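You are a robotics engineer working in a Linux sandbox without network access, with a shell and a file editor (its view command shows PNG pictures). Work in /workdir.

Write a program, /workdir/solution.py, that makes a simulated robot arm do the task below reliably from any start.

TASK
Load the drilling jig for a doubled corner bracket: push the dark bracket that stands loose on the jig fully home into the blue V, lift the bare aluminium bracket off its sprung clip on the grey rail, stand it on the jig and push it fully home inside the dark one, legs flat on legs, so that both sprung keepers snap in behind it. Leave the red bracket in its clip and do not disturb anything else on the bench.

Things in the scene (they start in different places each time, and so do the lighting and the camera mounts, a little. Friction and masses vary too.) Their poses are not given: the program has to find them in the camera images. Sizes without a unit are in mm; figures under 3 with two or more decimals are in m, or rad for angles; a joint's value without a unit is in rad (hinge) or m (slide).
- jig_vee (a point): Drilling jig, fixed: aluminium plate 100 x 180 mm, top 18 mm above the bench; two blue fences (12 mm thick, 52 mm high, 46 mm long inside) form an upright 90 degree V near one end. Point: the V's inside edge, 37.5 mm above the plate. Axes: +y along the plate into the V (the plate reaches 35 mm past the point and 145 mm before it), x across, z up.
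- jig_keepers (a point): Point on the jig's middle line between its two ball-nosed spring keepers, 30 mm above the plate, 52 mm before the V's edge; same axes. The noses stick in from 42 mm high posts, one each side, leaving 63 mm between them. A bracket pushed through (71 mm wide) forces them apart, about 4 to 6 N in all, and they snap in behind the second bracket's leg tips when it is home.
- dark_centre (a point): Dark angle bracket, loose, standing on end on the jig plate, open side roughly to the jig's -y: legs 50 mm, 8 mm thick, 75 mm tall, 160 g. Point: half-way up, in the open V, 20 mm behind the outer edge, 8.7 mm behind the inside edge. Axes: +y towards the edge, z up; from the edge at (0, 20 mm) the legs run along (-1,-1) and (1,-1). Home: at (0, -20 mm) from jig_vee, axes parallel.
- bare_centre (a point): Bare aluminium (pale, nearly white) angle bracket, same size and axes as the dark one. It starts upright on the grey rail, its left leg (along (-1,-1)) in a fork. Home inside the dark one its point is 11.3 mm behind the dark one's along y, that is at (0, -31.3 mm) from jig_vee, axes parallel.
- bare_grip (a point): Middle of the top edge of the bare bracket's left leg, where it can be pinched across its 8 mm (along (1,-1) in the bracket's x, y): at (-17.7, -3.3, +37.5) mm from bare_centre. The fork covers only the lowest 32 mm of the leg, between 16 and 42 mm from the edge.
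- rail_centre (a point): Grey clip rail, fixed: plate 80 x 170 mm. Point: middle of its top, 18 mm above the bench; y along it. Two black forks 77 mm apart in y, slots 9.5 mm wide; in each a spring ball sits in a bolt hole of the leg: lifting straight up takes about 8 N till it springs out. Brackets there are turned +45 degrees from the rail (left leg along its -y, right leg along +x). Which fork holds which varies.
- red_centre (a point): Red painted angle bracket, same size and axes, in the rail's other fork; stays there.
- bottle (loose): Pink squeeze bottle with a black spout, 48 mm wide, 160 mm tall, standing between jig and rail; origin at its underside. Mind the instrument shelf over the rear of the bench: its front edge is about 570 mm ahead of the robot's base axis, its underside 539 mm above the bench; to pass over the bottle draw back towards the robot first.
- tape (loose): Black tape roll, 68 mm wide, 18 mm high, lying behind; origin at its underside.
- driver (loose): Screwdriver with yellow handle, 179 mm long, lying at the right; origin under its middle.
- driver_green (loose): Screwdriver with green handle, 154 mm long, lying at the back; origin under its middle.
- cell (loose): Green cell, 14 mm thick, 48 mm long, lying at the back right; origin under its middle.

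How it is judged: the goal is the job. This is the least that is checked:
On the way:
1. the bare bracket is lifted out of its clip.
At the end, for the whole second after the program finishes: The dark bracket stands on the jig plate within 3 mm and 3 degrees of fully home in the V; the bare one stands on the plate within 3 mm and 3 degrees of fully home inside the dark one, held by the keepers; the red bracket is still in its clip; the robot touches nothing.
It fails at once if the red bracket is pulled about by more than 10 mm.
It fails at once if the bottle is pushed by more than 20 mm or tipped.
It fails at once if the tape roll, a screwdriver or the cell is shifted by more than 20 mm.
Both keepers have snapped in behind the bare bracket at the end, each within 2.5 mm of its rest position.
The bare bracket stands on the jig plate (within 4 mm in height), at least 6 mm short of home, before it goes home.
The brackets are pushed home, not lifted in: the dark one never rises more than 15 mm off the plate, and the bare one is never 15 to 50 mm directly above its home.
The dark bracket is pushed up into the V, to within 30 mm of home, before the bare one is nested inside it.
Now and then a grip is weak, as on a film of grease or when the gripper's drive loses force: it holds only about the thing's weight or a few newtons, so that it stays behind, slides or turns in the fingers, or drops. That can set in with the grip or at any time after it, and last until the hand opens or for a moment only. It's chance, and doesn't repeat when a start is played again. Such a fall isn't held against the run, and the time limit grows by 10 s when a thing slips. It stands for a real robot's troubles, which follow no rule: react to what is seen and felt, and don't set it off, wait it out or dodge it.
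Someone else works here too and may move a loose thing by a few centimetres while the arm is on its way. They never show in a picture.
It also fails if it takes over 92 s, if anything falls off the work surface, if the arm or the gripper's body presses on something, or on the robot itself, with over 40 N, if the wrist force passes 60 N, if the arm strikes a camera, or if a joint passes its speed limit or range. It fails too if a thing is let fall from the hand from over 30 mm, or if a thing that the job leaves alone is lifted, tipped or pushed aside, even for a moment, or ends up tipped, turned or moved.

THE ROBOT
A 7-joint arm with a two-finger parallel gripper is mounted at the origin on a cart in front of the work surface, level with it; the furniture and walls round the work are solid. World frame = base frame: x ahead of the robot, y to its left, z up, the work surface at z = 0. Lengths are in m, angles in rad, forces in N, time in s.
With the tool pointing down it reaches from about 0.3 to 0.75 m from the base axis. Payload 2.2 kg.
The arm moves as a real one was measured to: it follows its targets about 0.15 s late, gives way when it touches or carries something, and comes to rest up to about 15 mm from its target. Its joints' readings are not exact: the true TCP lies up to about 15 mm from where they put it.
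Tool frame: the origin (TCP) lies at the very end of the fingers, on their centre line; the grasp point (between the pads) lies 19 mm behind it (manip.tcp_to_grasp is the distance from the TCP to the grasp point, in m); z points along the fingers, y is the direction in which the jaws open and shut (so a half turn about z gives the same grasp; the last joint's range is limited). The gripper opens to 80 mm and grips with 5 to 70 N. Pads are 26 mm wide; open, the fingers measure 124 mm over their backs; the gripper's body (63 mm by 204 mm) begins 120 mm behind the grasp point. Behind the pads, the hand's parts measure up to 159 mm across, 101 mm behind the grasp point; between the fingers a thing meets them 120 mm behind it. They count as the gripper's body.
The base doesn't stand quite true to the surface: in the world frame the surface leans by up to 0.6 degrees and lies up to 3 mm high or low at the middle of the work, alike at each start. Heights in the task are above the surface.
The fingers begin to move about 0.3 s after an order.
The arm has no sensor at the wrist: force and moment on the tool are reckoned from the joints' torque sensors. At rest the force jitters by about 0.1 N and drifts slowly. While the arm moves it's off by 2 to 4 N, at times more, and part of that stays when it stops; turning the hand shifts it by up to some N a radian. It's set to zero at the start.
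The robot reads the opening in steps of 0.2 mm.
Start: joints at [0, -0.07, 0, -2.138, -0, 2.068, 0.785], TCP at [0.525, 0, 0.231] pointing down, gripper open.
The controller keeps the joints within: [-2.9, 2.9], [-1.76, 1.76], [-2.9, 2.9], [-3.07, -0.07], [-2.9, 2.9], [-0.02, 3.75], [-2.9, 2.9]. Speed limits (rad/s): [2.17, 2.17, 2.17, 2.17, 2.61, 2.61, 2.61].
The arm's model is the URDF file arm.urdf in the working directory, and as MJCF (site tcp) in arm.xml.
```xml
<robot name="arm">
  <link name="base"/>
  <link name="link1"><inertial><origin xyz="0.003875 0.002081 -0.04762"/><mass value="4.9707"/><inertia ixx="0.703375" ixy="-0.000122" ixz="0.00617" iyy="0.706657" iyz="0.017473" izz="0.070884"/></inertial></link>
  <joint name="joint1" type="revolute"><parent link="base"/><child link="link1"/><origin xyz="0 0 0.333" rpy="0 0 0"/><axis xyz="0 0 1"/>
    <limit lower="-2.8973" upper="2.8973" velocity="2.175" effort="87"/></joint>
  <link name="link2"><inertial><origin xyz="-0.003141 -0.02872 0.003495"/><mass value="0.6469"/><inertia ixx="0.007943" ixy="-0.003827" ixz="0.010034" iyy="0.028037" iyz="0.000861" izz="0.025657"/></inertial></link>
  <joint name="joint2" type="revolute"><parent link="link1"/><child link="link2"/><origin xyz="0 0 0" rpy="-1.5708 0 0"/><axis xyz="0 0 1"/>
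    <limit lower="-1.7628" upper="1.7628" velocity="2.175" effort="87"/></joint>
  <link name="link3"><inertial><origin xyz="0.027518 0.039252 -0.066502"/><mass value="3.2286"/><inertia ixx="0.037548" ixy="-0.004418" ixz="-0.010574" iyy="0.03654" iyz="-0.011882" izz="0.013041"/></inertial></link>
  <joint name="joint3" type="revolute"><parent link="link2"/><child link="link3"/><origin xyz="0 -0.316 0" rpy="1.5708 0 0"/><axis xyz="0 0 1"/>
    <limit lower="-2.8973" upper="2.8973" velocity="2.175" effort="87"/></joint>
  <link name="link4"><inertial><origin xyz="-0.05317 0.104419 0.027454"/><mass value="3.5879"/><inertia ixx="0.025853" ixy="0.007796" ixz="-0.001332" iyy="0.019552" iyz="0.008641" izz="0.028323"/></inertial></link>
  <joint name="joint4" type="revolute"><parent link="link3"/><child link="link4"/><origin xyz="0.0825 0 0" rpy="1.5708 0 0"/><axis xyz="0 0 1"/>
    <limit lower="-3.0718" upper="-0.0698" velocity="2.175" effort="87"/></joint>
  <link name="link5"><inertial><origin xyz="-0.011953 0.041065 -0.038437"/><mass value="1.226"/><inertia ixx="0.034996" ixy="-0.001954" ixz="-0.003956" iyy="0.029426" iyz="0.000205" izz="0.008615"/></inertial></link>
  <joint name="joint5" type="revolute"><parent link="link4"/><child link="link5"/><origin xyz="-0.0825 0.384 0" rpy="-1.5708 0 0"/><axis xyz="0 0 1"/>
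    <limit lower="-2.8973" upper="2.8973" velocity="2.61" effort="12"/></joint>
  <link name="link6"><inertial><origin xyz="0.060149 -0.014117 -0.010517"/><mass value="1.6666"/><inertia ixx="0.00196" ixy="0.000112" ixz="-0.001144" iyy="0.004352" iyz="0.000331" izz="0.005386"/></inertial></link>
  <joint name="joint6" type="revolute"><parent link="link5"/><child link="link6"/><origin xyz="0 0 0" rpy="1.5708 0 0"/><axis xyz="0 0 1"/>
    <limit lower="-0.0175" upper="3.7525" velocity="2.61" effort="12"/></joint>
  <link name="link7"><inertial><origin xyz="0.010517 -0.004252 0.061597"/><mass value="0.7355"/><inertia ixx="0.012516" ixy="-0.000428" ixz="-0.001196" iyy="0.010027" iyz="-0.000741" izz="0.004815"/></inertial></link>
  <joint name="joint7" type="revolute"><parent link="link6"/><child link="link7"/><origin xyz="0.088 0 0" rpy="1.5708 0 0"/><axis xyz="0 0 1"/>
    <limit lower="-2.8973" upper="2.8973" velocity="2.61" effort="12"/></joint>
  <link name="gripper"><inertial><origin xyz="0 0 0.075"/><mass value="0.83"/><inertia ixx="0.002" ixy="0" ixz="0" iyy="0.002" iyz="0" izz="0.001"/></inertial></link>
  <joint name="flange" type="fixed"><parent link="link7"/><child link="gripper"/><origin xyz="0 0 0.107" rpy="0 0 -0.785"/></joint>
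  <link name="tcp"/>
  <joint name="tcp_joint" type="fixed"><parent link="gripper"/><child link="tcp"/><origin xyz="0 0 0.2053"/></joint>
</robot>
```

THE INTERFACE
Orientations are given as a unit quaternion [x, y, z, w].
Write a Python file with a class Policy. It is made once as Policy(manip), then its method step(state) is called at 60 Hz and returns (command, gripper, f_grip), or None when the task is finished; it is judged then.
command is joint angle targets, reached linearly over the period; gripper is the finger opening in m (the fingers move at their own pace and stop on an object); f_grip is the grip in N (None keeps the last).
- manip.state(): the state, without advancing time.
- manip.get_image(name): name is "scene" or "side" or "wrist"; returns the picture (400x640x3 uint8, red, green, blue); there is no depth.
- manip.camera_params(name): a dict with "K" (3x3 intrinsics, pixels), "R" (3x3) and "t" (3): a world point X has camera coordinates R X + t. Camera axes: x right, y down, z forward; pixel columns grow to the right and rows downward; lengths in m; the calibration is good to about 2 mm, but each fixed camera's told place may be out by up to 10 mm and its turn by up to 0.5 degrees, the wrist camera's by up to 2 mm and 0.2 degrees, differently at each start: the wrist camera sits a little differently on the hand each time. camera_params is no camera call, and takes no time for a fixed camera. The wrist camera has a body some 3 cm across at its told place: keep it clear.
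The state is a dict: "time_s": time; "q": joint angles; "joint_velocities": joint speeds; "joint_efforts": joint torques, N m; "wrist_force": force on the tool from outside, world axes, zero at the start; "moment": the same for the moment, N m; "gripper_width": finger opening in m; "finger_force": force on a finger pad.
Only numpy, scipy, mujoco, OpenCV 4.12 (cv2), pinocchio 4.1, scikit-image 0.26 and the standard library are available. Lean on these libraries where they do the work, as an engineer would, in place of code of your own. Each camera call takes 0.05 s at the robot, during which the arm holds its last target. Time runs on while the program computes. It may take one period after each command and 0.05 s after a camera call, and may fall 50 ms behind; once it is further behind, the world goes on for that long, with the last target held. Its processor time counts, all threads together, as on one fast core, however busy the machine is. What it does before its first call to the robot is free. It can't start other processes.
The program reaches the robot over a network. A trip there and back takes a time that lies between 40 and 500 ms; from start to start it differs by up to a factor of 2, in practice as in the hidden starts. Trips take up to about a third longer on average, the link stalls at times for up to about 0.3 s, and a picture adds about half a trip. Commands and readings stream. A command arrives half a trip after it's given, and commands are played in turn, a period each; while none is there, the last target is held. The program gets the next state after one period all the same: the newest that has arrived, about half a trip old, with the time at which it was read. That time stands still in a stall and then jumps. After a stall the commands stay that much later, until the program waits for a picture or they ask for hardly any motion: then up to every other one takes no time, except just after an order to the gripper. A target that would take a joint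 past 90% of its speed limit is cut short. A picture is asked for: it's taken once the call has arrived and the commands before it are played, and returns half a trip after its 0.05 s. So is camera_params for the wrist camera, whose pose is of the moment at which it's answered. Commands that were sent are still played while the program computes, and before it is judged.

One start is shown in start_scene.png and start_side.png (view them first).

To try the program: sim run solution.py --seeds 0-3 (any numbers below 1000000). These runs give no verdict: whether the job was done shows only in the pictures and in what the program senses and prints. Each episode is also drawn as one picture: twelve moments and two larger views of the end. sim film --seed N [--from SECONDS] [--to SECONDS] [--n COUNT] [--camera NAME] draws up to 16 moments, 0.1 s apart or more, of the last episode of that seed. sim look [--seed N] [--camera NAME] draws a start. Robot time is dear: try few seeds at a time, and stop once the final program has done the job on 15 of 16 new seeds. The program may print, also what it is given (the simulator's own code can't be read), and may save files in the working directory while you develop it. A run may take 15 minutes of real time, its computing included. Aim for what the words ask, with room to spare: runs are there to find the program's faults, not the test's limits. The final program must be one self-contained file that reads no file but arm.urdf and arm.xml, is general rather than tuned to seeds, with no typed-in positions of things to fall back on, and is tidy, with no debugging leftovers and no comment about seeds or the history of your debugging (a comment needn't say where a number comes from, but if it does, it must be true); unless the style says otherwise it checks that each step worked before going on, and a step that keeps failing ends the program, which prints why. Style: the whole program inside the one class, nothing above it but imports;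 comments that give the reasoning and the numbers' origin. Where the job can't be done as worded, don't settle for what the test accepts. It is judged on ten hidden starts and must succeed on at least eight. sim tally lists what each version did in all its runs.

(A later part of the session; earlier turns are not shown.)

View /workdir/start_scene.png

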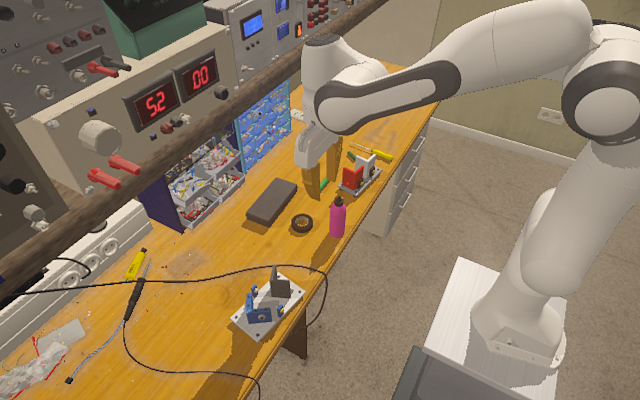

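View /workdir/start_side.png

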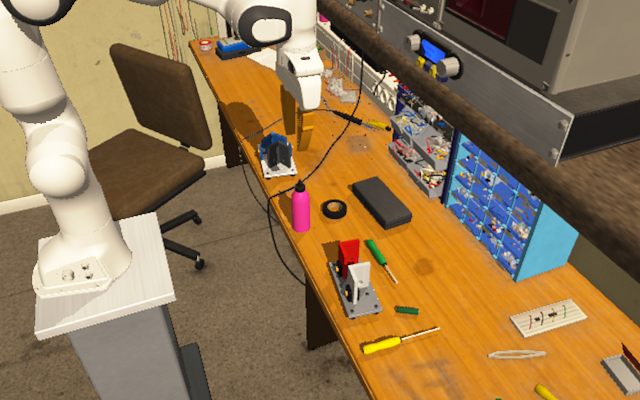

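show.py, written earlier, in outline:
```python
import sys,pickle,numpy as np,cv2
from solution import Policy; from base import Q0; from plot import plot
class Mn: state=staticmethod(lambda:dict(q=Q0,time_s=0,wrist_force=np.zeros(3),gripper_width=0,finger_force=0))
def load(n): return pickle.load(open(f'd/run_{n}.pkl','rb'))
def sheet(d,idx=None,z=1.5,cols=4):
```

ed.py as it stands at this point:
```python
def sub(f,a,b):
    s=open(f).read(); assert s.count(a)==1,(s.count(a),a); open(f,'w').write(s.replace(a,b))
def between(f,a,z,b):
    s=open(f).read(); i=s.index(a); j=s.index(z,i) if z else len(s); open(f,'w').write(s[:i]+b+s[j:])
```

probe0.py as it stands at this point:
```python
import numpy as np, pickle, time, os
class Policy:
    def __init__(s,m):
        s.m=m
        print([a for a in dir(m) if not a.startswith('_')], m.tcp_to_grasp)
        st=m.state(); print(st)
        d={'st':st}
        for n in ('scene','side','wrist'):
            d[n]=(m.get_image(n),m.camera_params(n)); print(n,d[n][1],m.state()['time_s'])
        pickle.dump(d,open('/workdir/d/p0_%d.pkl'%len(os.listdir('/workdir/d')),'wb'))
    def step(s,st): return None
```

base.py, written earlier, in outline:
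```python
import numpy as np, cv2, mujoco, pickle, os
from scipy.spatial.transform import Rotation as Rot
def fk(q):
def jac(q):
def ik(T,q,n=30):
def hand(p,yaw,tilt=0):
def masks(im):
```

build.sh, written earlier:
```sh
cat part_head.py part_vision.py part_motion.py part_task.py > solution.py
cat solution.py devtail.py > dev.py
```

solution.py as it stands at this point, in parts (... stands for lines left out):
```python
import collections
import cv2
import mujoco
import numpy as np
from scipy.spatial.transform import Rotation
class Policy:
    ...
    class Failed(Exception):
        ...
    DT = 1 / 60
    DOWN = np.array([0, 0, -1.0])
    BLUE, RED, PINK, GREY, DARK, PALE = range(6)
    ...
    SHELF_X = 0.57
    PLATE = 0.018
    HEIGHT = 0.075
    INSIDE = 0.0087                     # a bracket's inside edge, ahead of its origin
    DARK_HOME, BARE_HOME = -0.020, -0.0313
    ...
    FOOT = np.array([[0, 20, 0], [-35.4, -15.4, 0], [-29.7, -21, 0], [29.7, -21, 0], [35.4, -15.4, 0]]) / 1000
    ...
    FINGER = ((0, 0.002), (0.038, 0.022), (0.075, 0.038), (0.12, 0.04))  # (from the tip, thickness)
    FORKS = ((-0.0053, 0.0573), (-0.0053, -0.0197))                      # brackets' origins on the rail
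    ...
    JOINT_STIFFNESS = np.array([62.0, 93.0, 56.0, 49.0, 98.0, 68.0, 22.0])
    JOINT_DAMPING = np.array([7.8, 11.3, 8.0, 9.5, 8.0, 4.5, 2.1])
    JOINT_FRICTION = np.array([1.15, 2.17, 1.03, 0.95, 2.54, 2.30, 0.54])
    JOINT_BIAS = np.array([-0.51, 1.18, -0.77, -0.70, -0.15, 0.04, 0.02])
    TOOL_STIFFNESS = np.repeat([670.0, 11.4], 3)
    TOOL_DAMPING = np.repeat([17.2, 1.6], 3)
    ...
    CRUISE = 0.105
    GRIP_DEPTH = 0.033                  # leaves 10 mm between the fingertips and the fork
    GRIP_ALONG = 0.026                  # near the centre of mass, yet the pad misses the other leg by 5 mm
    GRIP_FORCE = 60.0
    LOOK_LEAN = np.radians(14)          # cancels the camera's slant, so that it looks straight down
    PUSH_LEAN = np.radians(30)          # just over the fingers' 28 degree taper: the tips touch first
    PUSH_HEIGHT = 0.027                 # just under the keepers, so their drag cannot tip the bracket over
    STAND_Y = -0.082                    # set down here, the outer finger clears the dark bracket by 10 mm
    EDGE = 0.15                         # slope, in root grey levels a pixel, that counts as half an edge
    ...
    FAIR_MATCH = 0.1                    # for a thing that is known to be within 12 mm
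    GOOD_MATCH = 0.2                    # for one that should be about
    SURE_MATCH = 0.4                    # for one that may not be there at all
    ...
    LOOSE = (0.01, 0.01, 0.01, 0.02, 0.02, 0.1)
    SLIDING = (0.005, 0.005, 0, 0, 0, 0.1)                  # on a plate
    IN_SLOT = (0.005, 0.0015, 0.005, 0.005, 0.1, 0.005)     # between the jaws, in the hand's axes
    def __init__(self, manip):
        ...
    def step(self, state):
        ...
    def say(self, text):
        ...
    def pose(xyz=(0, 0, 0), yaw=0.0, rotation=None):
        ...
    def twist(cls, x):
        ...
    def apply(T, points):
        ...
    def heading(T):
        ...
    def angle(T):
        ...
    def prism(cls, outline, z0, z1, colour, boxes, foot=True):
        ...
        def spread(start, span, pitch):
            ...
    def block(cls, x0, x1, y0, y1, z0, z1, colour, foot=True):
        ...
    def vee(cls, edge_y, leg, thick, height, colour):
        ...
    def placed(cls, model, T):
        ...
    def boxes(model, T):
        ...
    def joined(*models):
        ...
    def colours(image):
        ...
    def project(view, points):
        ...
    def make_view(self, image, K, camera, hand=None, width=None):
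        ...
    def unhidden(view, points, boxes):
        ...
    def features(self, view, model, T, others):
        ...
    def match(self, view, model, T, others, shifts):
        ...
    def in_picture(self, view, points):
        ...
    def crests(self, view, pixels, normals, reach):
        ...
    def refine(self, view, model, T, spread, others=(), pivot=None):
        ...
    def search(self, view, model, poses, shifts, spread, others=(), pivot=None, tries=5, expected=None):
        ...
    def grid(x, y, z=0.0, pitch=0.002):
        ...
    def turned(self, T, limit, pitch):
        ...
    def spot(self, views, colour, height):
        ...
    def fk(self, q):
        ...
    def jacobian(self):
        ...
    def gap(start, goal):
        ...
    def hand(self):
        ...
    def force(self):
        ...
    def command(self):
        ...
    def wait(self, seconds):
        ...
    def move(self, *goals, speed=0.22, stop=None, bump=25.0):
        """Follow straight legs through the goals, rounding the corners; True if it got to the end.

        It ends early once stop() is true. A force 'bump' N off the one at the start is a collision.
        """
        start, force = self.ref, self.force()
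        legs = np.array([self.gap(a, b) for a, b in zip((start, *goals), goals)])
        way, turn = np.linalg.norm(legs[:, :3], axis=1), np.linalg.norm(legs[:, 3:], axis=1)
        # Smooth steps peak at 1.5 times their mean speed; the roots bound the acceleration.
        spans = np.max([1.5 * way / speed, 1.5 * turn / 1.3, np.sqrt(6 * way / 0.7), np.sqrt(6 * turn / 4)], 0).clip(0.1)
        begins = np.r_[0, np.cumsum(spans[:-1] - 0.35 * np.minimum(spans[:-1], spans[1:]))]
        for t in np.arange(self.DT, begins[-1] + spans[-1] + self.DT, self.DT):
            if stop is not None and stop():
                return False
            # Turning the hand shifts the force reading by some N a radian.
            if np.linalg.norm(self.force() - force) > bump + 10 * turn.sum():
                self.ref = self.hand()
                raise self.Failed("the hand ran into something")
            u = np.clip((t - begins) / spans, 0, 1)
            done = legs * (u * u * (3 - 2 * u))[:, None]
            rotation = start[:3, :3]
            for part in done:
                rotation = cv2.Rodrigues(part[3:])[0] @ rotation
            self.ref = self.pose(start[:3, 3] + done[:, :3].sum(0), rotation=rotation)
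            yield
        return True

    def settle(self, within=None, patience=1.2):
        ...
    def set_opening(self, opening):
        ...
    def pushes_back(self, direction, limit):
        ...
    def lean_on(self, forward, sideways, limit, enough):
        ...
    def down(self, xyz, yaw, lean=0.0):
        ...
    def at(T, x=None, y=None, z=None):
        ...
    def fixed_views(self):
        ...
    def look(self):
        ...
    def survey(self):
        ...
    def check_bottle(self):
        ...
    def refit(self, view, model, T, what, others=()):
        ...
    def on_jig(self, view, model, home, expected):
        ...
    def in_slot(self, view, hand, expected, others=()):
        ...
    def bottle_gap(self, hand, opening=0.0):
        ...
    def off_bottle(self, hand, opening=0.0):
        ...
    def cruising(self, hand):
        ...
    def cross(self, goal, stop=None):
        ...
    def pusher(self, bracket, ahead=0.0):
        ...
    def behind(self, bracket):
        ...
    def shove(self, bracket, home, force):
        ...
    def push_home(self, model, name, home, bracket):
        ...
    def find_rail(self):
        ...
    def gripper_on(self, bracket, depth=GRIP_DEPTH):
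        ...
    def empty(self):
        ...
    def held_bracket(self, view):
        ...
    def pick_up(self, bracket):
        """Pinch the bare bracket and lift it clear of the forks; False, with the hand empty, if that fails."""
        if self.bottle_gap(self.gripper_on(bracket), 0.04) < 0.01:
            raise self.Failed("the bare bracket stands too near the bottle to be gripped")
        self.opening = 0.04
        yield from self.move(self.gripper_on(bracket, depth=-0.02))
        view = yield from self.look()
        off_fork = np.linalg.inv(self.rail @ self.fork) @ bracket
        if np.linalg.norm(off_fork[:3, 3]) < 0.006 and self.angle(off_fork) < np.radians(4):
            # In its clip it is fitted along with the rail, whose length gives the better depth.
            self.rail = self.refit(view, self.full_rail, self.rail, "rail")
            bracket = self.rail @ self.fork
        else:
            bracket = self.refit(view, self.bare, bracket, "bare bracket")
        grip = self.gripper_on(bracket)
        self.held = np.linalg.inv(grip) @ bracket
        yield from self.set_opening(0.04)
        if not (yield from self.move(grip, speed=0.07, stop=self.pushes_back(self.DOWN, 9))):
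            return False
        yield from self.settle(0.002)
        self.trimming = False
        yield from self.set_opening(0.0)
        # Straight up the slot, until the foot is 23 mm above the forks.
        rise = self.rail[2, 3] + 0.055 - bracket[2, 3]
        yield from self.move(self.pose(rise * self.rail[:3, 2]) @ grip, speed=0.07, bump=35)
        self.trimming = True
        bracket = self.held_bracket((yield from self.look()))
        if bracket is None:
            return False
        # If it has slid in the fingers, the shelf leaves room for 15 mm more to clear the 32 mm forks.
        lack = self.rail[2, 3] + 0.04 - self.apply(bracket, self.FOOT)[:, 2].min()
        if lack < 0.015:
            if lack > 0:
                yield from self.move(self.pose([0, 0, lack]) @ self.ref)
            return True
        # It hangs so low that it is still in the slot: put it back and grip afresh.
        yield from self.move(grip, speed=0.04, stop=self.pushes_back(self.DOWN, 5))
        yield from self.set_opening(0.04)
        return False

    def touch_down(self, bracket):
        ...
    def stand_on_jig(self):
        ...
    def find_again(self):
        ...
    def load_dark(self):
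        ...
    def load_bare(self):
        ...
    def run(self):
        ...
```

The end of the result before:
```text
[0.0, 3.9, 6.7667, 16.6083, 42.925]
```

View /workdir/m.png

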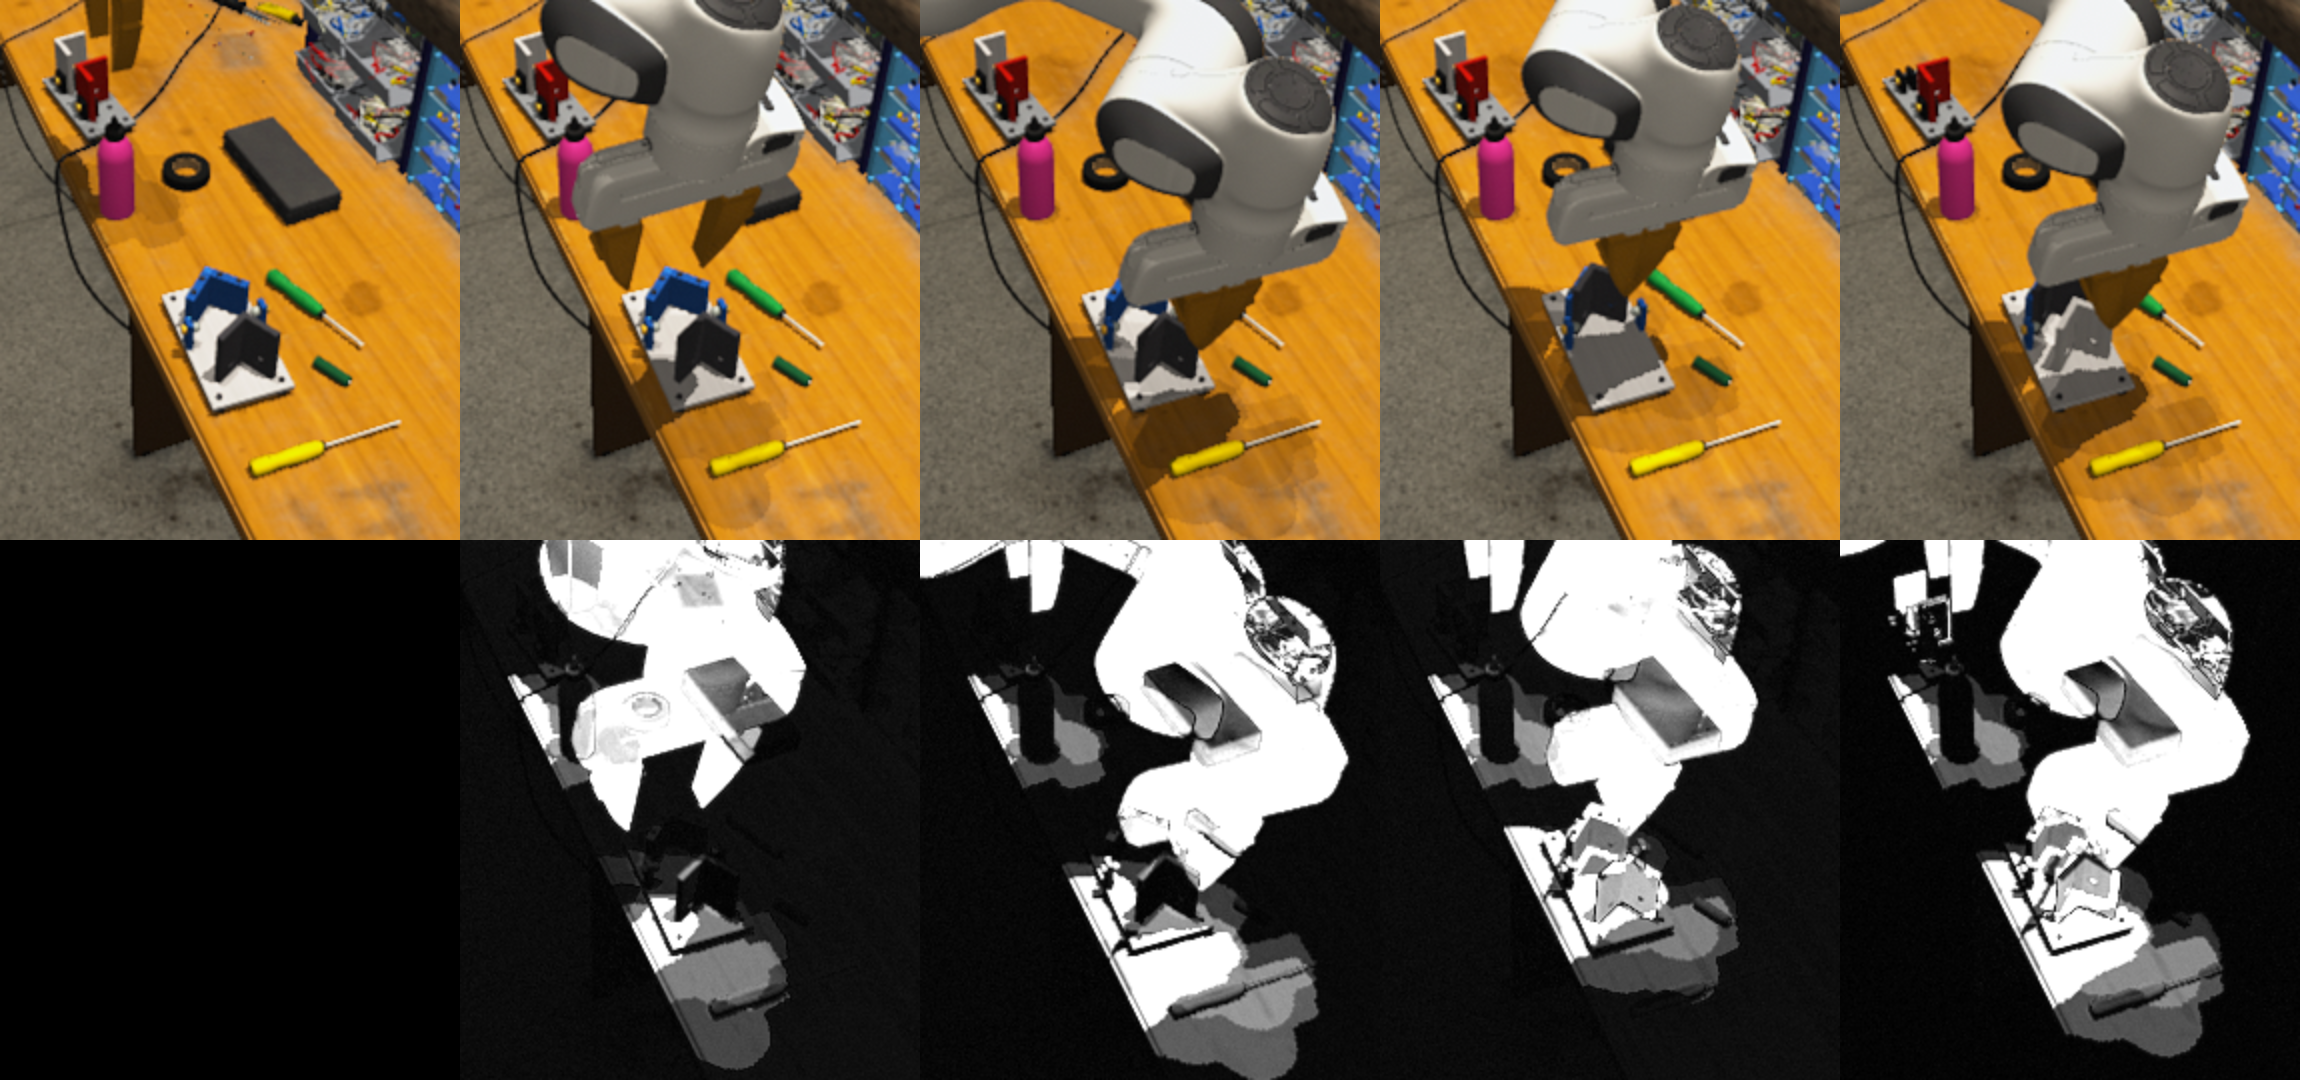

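```bash
cd /workdir; cat > t5.py <<'E'
from show import *; import glob
pts=np.vstack([s.bare['mark'][:,:3],s.bare['skin'][:,:3]])
for f in sorted(glob.glob('d/run_*.pkl'))[3:]:
    d=pickle.load(open(f,'rb'))
    rf=[x for x in d['fits'] if (x[1]['skin'][:,6]==s.RED).any() and (x[1]['skin'][:,6]==s.PALE).any()][0]
    red=s.boxes(rf[1],rf[2])[1:3]
    i=[i for i,(t,a) in enumerate(d['views']) if len(a)>3 and .003<a[4]<.011][0]; t0,a=d['views'][i]
    G=np.linalg.inv(a[3])@[x for x in d['fits'] if x[0]==i][0 if f[6:13] not in('2647515',) else 1][2]
    r=[]
    for l in d['log']:
        t=l[0]['time_s']
        if t0-1.5<t<t0+3 and l[0]['finger_force']>50:
            P=s.apply(s.fk(l[0]['q'])@G,pts); r.append((min(np.linalg.norm((np.abs(s.apply(np.linalg.inv(B),P))-h).clip(0),axis=1).min() for B,h in red)*1e3,t))
    print(f[6:13],'gap to red %.1f mm at %.1f (look %.1f)'%(*min(r),t0),'rail yaw %.0f'%np.degrees(s.heading(rf[2])))
E
python t5.py
```

```text
2555239 gap to red 25.4 mm at 24.7 (look 25.9) rail yaw -2
2556096 gap to red 22.0 mm at 24.4 (look 24.0) rail yaw -6
2556108 gap to red 22.6 mm at 24.9 (look 24.4) rail yaw -9
2556143 gap to red 28.7 mm at 25.5 (look 25.2) rail yaw -7
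2568301 gap to red 19.0 mm at 26.9 (look 26.5) rail yaw -4
2568439 gap to red 28.8 mm at 25.9 (look 27.3) rail yaw -3
2568633 gap to red 27.4 mm at 27.7 (look 26.4) rail yaw -9
2568653 gap to red 19.3 mm at 27.4 (look 26.8) rail yaw 6
2571032 gap to red 25.1 mm at 23.7 (look 25.1) rail yaw 7
2571209 gap to red 25.8 mm at 26.3 (look 26.7) rail yaw 8
2571428 gap to red 22.6 mm at 24.8 (look 24.3) rail yaw -7
2571571 gap to red 25.6 mm at 28.3 (look 27.8) rail yaw -8
Traceback (most recent call last):
  File "/workdir/t5.py", line 14, in <module>
    print(f[6:13],'gap to red %.1f mm at %.1f (look %.1f)'%(*min(r),t0),'rail yaw %.0f'%np.degrees(s.heading(rf[2])))
                                                             ~~~^^^
ValueError: min() iterable argument is empty
```

```bash
cd /workdir; sed -i "s/sorted(glob.glob('d\/run_\*.pkl'))\[3:\]/['d\/run_2647515.pkl']/" t5.py; echo "    print([(round(t,1),round(g)) for g,t in r[::9]])" >> t5.py; python t5.py
```

```text
2647515 gap to red 0.0 mm at 31.4 (look 30.9) rail yaw 6
[(29.4, 31), (29.5, 31), (29.7, 29), (29.8, 30), (30.0, 27), (30.1, 22), (30.3, 17), (30.4, 13), (30.6, 11), (30.7, 9), (31.1, 6), (31.2, 5), (31.4, 0), (31.6, 0), (31.7, 16), (31.9, 36), (32.0, 44), (32.1, 41), (32.3, 38), (32.5, 47), (32.6, 73), (32.8, 94), (32.9, 123), (33.0, 159), (33.2, 199), (33.4, 242), (33.5, 285), (33.6, 324), (33.8, 365)]
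```

```bash
cd /workdir; python - <<'E'
from ed import *
sub('part_task.py','''            if lack > 0:
                yield from self.move(self.pose([0, 0, lack]) @ self.ref)
''','''            # If it has swung, its foot, 60 mm below the pads, may reach for the red bracket: step away as far.
            reach = 0.06 * abs(bracket[:3, 2] @ self.rail[:3, 1])
            step = self.rail[:3, :3] @ [0, np.copysign(reach, self.fork[1, 3]), max(lack, 0)]
            yield from self.move(self.pose(step) @ self.ref)
''')
sub('part_motion.py','''        spans = np.max([1.5 * way / speed, 1.5 * turn / 1.3, np.sqrt(6 * way / 0.7), np.sqrt(6 * turn / 4)], 0).clip(0.1)
''','''        spans = np.max([1.5 * way / speed, 1.5 * turn / 1.3, np.sqrt(6 * way / 0.7), np.sqrt(6 * turn / 4)], 0)
        spans = spans.clip(0.1)
''')
E
sh build.sh; awk 'length>120{print FNR": "length}' solution.py; (cat dev.py; echo "MODE='swing20'"; cat ftail.py) > f_swing20.py; sim run f_swing20.py --seeds 16; sim tally | tail -1
```

```text
seed 16: ran (56.78 s, 1.76 s of it while the program computed)
  peaks (forces smoothed over 0.04 s; joint_speed as a share of its limit): {'wrist_N': 18.19, 'joint_speed': 0.77}
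  printed:
      6.7 s  dark bracket: 83.2 mm short of home, +3.1 mm across, turned -13.9 degrees
     17.4 s  dark bracket: -0.0 mm short of home, -0.3 mm across, turned -0.1 degrees
     32.1 s  the bare bracket is in the hand
     45.7 s  bare bracket: 54.3 mm short of home, +0.8 mm across, turned -0.2 degrees
     55.0 s  bare bracket: -0.0 mm short of home, +0.1 mm across, turned -0.2 degrees
     55.0 s  done: both brackets are home
    /workdir/d/run_2702741.pkl
seed 16 drawn, picture: /workdir/pics/film_39_16.png
1 run
The program as it stands hasn't run.
```

```bash
cd /workdir; sim tally | tail -2; sed -i "s/run_2647515.pkl/run_2702741.pkl/; s/('2647515',)/('2702741',)/" t5.py; python t5.py | head -1; sim run solution.py --seeds 200-207
```

```text
version 11, f_swing20.py: 1 runs, on seeds 16; peak wrist force 18 N, highest fall 0 mm, largest shift of a thing to be left alone 0 mm
The program as it stands hasn't run.
2702741 gap to red 4.6 mm at 31.8 (look 31.6) rail yaw 6
seed 200: ran (55.85 s, 2.05 s of it while the program computed)
  peaks (forces smoothed over 0.04 s; joint_speed as a share of its limit): {'wrist_N': 17.72, 'joint_speed': 0.66}
  printed:
      5.8 s  dark bracket: 78.9 mm short of home, -1.5 mm across, turned -18.4 degrees
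     15.5 s  dark bracket: -0.9 mm short of home, +0.1 mm across, turned +0.3 degrees
     29.1 s  the bare bracket is in the hand
     40.7 s  bare bracket: 62.4 mm short of home, +2.4 mm across, turned -1.2 degrees
     45.2 s  bare bracket: 51.0 mm short of home, +2.6 mm across, turned -1.3 degrees
     54.1 s  bare bracket: -0.1 mm short of home, +0.1 mm across, turned -0.1 degrees
     54.1 s  done: both brackets are home
seed 201: ran (50.38 s, 1.74 s of it while the program computed)
  peaks (forces smoothed over 0.04 s; joint_speed as a share of its limit): {'wrist_N': 16.59, 'joint_speed': 0.65}
  printed:
      6.4 s  dark bracket: 76.1 mm short of home, +4.5 mm across, turned -14.0 degrees
     16.3 s  dark bracket: -0.7 mm short of home, -0.0 mm across, turned -0.1 degrees
     28.9 s  the bare bracket is in the hand
     39.5 s  bare bracket: 52.7 mm short of home, +3.2 mm across, turned +0.2 degrees
     48.7 s  bare bracket: -0.0 mm short of home, +0.0 mm across, turned +0.1 degrees
     48.7 s  done: both brackets are home
seed 202: ran (48.81 s, 1.75 s of it while the program computed)
  peaks (forces smoothed over 0.04 s; joint_speed as a share of its limit): {'wrist_N': 16.28, 'joint_speed': 0.65}
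  printed:
      5.7 s  dark bracket: 80.0 mm short of home, +3.9 mm across, turned +1.1 degrees
     15.9 s  dark bracket: -0.7 mm short of home, +0.1 mm across, turned +0.1 degrees
     27.8 s  the bare bracket is in the hand
     38.6 s  bare bracket: 49.7 mm short of home, +2.6 mm across, turned +0.5 degrees
     47.1 s  bare bracket: -0.2 mm short of home, +0.0 mm across, turned +0.0 degrees
     47.1 s  done: both brackets are home
seed 203: ran (51.69 s, 1.63 s of it while the program computed)
  peaks (forces smoothed over 0.04 s; joint_speed as a share of its limit): {'wrist_N': 19.55, 'joint_speed': 0.66}
  printed:
      6.0 s  dark bracket: 83.3 mm short of home, +4.2 mm across, turned +9.6 degrees
     16.6 s  dark bracket: -0.6 mm short of home, -0.1 mm across, turned -0.1 degrees
     29.9 s  the bare bracket is in the hand
     40.6 s  bare bracket: 54.3 mm short of home, +5.3 mm across, turned -0.4 degrees
     50.0 s  bare bracket: 0.1 mm short of home, +0.1 mm across, turned +0.2 degrees
     50.0 s  done: both brackets are home
seed 204: ran (49.93 s, 1.51 s of it while the program computed)
  peaks (forces smoothed over 0.04 s; joint_speed as a share of its limit): {'wrist_N': 16.78, 'joint_speed': 0.65}
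  printed:
      5.6 s  dark bracket: 77.7 mm short of home, +2.7 mm across, turned -15.5 degrees
     15.3 s  dark bracket: -0.7 mm short of home, -0.2 mm across, turned +0.1 degrees
     28.2 s  the bare bracket is in the hand
     39.5 s  bare bracket: 49.4 mm short of home, +1.9 mm across, turned +0.6 degrees
     48.2 s  bare bracket: -0.1 mm short of home, -0.1 mm across, turned +0.3 degrees
     48.2 s  done: both brackets are home
seed 205: ran (49.64 s, 1.44 s of it while the program computed)
  peaks (forces smoothed over 0.04 s; joint_speed as a share of its limit): {'wrist_N': 15.27, 'joint_speed': 0.66}
  printed:
      6.0 s  dark bracket: 67.4 mm short of home, +5.1 mm across, turned -1.9 degrees
     15.2 s  dark bracket: -0.3 mm short of home, -0.1 mm across, turned +0.6 degrees
     28.5 s  the bare bracket is in the hand
     39.3 s  bare bracket: 53.1 mm short of home, +4.1 mm across, turned -0.4 degrees
     48.0 s  bare bracket: 0.1 mm short of home, -0.0 mm across, turned +0.1 degrees
     48.0 s  done: both brackets are home
seed 206: ran (48.38 s, 1.49 s of it while the program computed)
  peaks (forces smoothed over 0.04 s; joint_speed as a share of its limit): {'wrist_N': 16.49, 'joint_speed': 0.67}
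  printed:
      5.8 s  dark bracket: 69.5 mm short of home, +4.0 mm across, turned +15.7 degrees
     15.1 s  dark bracket: -0.5 mm short of home, +0.2 mm across, turned -0.1 degrees
     27.6 s  the bare bracket is in the hand
     38.2 s  bare bracket: 54.0 mm short of home, +4.0 mm across, turned -1.4 degrees
     46.7 s  bare bracket: -0.1 mm short of home, +0.1 mm across, turned -0.3 degrees
     46.7 s  done: both brackets are home
seed 207: ran (48.97 s, 1.6 s of it while the program computed)
  peaks (forces smoothed over 0.04 s; joint_speed as a share of its limit): {'wrist_N': 17.05, 'joint_speed': 0.65}
  printed:
      6.0 s  dark bracket: 76.1 mm short of home, +5.0 mm across, turned +4.1 degrees
     16.0 s  dark bracket: -0.8 mm short of home, +0.3 mm across, turned +0.0 degrees
     27.1 s  the bare bracket is in the hand
     38.6 s  bare bracket: 46.3 mm short of home, +3.2 mm across, turned +0.4 degrees
     47.2 s  bare bracket: 0.1 mm short of home, -0.0 mm across, turned +0.1 degrees
     47.2 s  done: both brackets are home
seed 200 drawn, picture: /workdir/pics/film_47_200.png
seed 201 drawn, picture: /workdir/pics/film_47_201.png
seed 202 drawn, picture: /workdir/pics/film_47_202.png
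seed 203 drawn, picture: /workdir/pics/film_47_203.png
seed 204 drawn, picture: /workdir/pics/film_47_204.png
seed 205 drawn, picture: /workdir/pics/film_47_205.png
seed 206 drawn, picture: /workdir/pics/film_47_206.png
seed 207 drawn, picture: /workdir/pics/film_47_207.png
8 run
```

```bash
cd /workdir; sim run solution.py --seeds 208-215 | grep -v drawn; sim tally | tail -1; python -c "
import cv2,glob,numpy as np
o=[]
for s in range(200,216):
    im=cv2.imread(glob.glob(f'pics/film_*_{s}.png')[0]); c=cv2.resize(im[745:935,220:410],None,fx=1.5,fy=1.5,interpolation=cv2.INTER_CUBIC); cv2.putText(c,str(s),(5,25),0,.8,(255,255,255),2); o.append(np.hstack([c,im[800:1085,790:1030]]))
cv2.imwrite('m.png',np.vstack([np.hstack(o[i:i+4]) for i in range(0,16,4)]))"
```

View /workdir/m.png

```text
seed 208: ran (48.86 s, 1.64 s of it while the program computed)
  peaks (forces smoothed over 0.04 s; joint_speed as a share of its limit): {'wrist_N': 19.44, 'joint_speed': 0.65}
  printed:
      5.8 s  dark bracket: 74.4 mm short of home, -3.5 mm across, turned -18.2 degrees
     16.3 s  dark bracket: -0.2 mm short of home, +0.1 mm across, turned +0.4 degrees
     27.1 s  the bare bracket is in the hand
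     37.9 s  bare bracket: 54.2 mm short of home, +4.0 mm across, turned +0.1 degrees
     47.2 s  bare bracket: 0.2 mm short of home, +0.1 mm across, turned -0.1 degrees
     47.2 s  done: both brackets are home
seed 209: ran (51.43 s, 1.68 s of it while the program computed)
  peaks (forces smoothed over 0.04 s; joint_speed as a share of its limit): {'wrist_N': 17.82, 'joint_speed': 0.76}
  printed:
      6.8 s  dark bracket: 68.6 mm short of home, -1.6 mm across, turned -18.1 degrees
     17.2 s  dark bracket: -0.7 mm short of home, -0.1 mm across, turned -0.0 degrees
     29.2 s  the bare bracket is in the hand
     39.8 s  bare bracket: 54.9 mm short of home, +0.9 mm across, turned +0.1 degrees
     49.7 s  bare bracket: 0.0 mm short of home, +0.0 mm across, turned -0.4 degrees
     49.7 s  done: both brackets are home
seed 210: ran (52.45 s, 1.55 s of it while the program computed)
  peaks (forces smoothed over 0.04 s; joint_speed as a share of its limit): {'wrist_N': 19.15, 'joint_speed': 0.76}
  printed:
      6.5 s  dark bracket: 80.1 mm short of home, +1.4 mm across, turned +17.2 degrees
     16.7 s  dark bracket: -0.5 mm short of home, +0.2 mm across, turned +0.2 degrees
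     30.2 s  the bare bracket is in the hand
     41.4 s  bare bracket: 52.2 mm short of home, +0.2 mm across, turned -0.1 degrees
     50.7 s  bare bracket: 0.0 mm short of home, -0.0 mm across, turned +0.0 degrees
     50.7 s  done: both brackets are home
seed 211: ran (49.38 s, 1.62 s of it while the program computed)
  peaks (forces smoothed over 0.04 s; joint_speed as a share of its limit): {'wrist_N': 19.12, 'joint_speed': 0.65}
  printed:
      6.0 s  dark bracket: 72.2 mm short of home, +1.0 mm across, turned +0.9 degrees
     17.0 s  dark bracket: -0.6 mm short of home, +0.1 mm across, turned -0.0 degrees
     28.2 s  the bare bracket is in the hand
     38.9 s  bare bracket: 49.8 mm short of home, +1.3 mm across, turned +0.2 degrees
     47.7 s  bare bracket: -0.1 mm short of home, -0.1 mm across, turned -0.1 degrees
     47.7 s  done: both brackets are home
seed 212: ran (2.18 s)
  peaks (forces smoothed over 0.04 s; joint_speed as a share of its limit): {'wrist_N': 0.05, 'joint_speed': 0.0}
  printed:
      0.6 s  giving up: cannot find the blue V, the red bracket and the bottle
seed 213: ran (51.18 s, 1.47 s of it while the program computed)
  peaks (forces smoothed over 0.04 s; joint_speed as a share of its limit): {'wrist_N': 18.3, 'joint_speed': 0.75}
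  printed:
      6.7 s  dark bracket: 65.5 mm short of home, -4.5 mm across, turned -7.5 degrees
     16.4 s  dark bracket: -0.5 mm short of home, +0.3 mm across, turned -0.1 degrees
     28.3 s  the bare bracket is in the hand
     39.9 s  bare bracket: 57.2 mm short of home, -1.6 mm across, turned -0.9 degrees
     49.2 s  bare bracket: -0.0 mm short of home, +0.1 mm across, turned +0.0 degrees
     49.2 s  done: both brackets are home
seed 214: ran (48.79 s, 1.52 s of it while the program computed)
  peaks (forces smoothed over 0.04 s; joint_speed as a share of its limit): {'wrist_N': 18.21, 'joint_speed': 0.64}
  printed:
      5.7 s  dark bracket: 69.6 mm short of home, +2.2 mm across, turned +17.1 degrees
     15.4 s  dark bracket: -0.6 mm short of home, +0.1 mm across, turned +0.0 degrees
     27.5 s  the bare bracket is in the hand
     38.1 s  bare bracket: 53.1 mm short of home, +1.6 mm across, turned -0.1 degrees
     47.1 s  bare bracket: 0.0 mm short of home, +0.0 mm across, turned -0.1 degrees
     47.1 s  done: both brackets are home
seed 215: ran (47.76 s, 1.64 s of it while the program computed)
  peaks (forces smoothed over 0.04 s; joint_speed as a share of its limit): {'wrist_N': 11.76, 'joint_speed': 0.64}
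  printed:
      5.6 s  dark bracket: 79.9 mm short of home, -1.9 mm across, turned -11.3 degrees
     15.4 s  dark bracket: -0.5 mm short of home, +0.1 mm across, turned +0.2 degrees
     27.4 s  the bare bracket is in the hand
     37.9 s  bare bracket: 57.2 mm short of home, +0.9 mm across, turned -0.5 degrees
     46.1 s  bare bracket: 0.2 mm short of home, -0.0 mm across, turned -0.3 degrees
     46.1 s  done: both brackets are home
8 run
version 12, solution.py as it stands: 16 runs, on seeds 200-215; peak wrist force 20 N, highest fall 0 mm, largest shift of a thing to be left alone 0 mm
```

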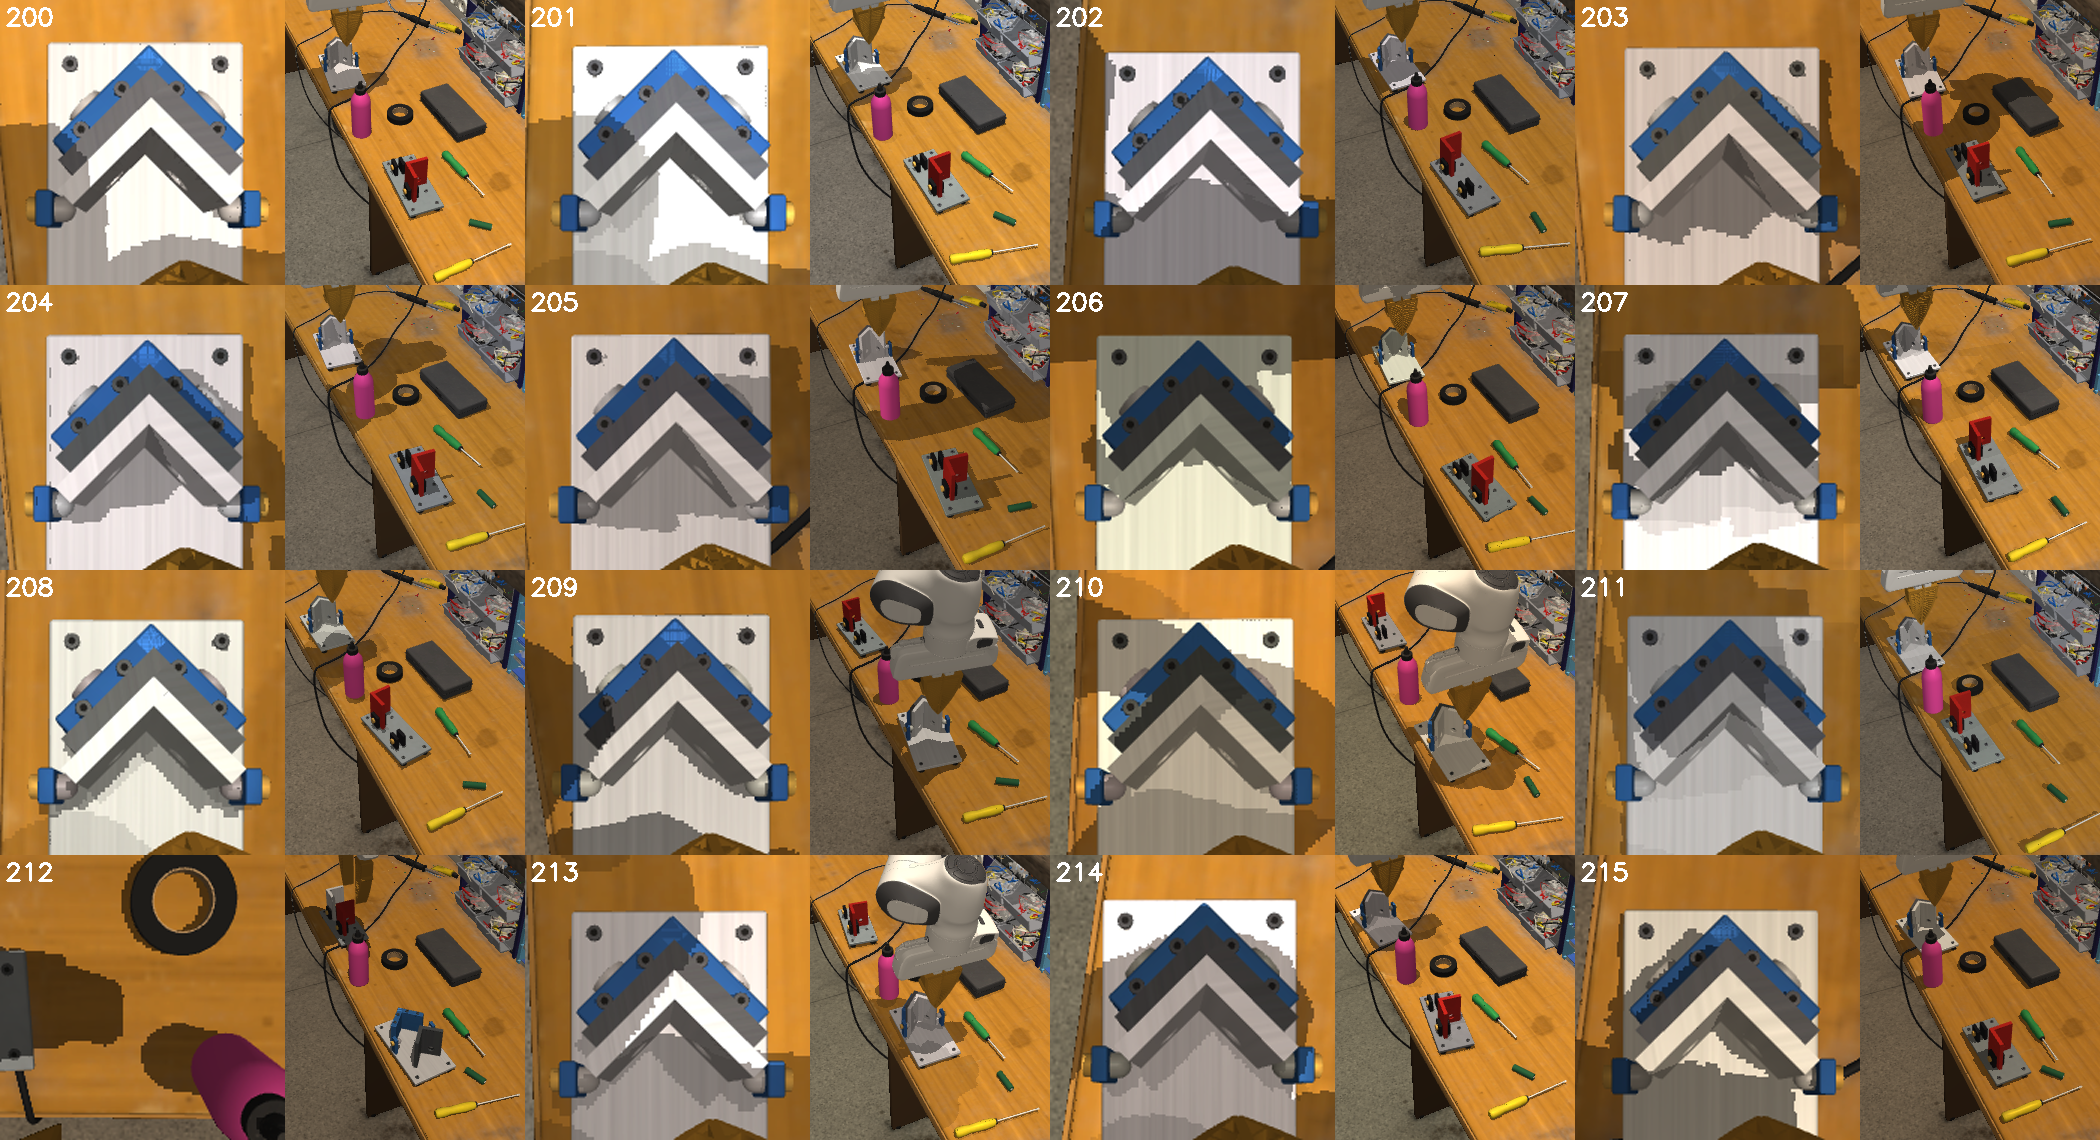

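```bash
cd /workdir; sim run probe0.py --seeds 212 >/dev/null; f=$(ls -t d/p0_*.pkl | head -1); python -c "
from show import *; from base import fk
d=pickle.load(open('$f','rb')); V=[]
for n in ('scene','side','wrist'):
    im,c=d[n]; V.append(s.make_view(im,c['K'],np.linalg.inv(s.pose(c['t'],rotation=c['R'])),*((fk(d['st']['q']),.08) if n=='wrist' else ())))
print([s.spot(V,c,h) for c,h in ((0,.05),(1,.06),(2,.08))],s.spot(V[2:],2,.08))
top=np.hstack([d[n][0][...,::-1] for n in ('scene','side','wrist')]); bot=np.hstack([np.dstack([v['maps'][8],v['maps'][10],v['maps'][9]])*255 for v in V]).astype('u1')
cv2.imwrite('m.png',np.vstack([top,bot]))"
```

View /workdir/m.png

```text
[array([ 0.53, -0.26,  0.05]), None, array([ 0.5  , -0.055,  0.08 ])] [ 0.52  -0.045  0.08 ]
```

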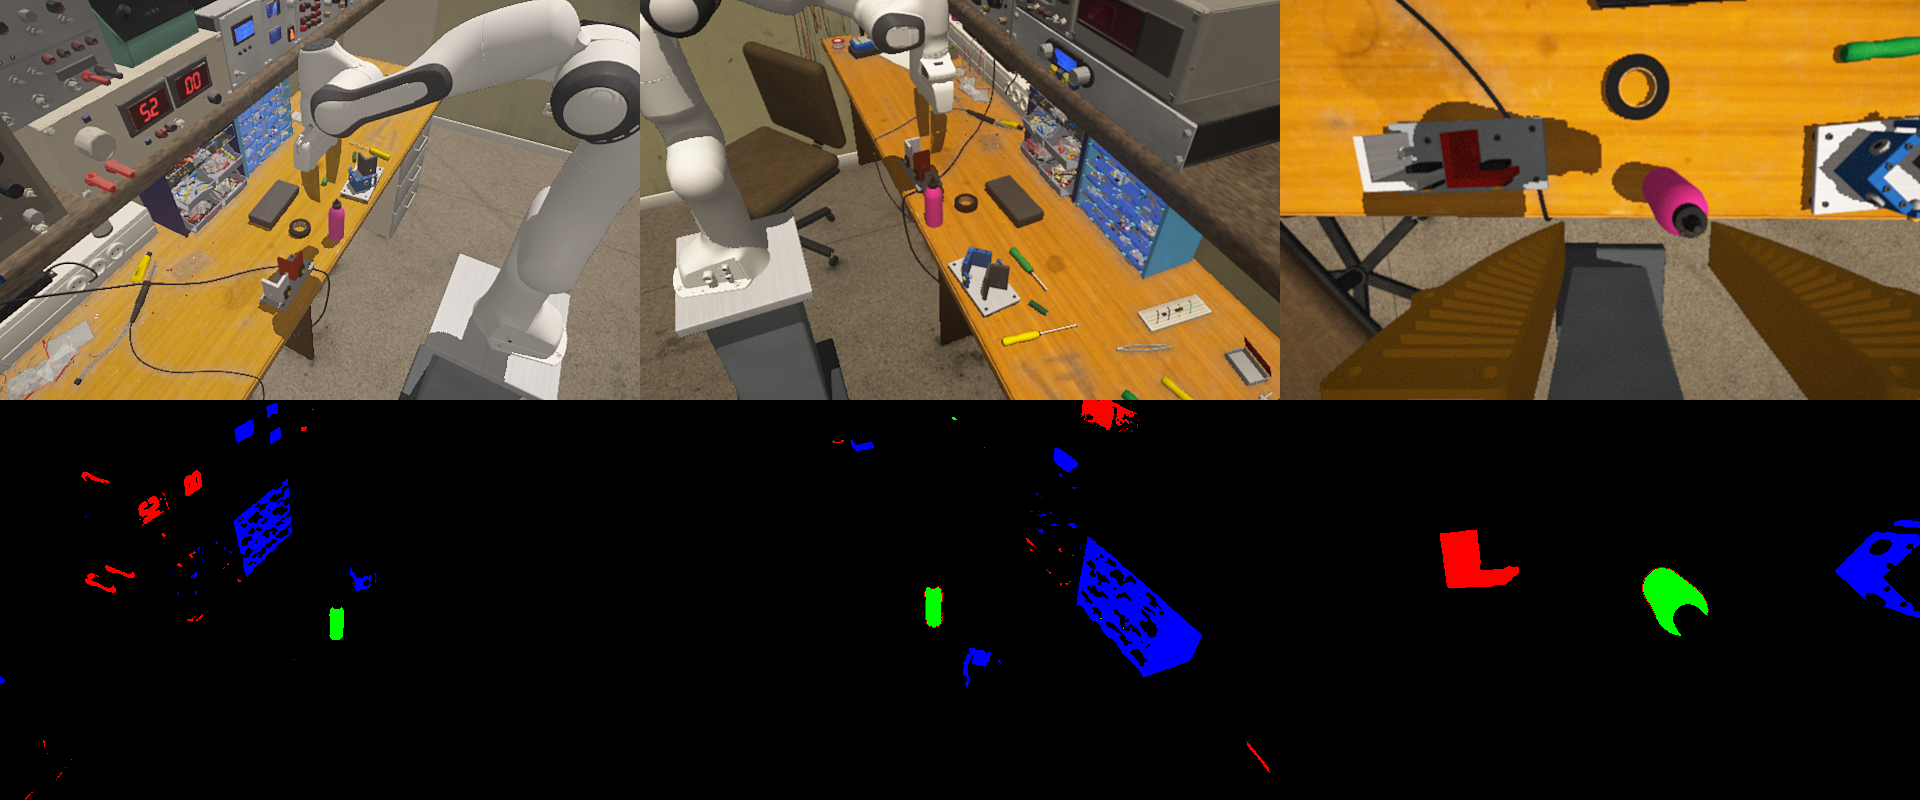

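```bash
cd /workdir; mkdir -p development; for f in *.py *.sh m.png m0.png m1.png d; do [ "$f" != solution.py ] && mv "$f" development/; done; rm -rf __pycache__; ls; sim tally | grep "as it stands"
```

```text
arm.urdf
arm.xml
development
pics
solution.py
start_scene.png
start_side.png
version 12, solution.py as it stands: 16 runs, on seeds 200-215; peak wrist force 20 N, highest fall 0 mm, largest shift of a thing to be left alone 0 mm
```

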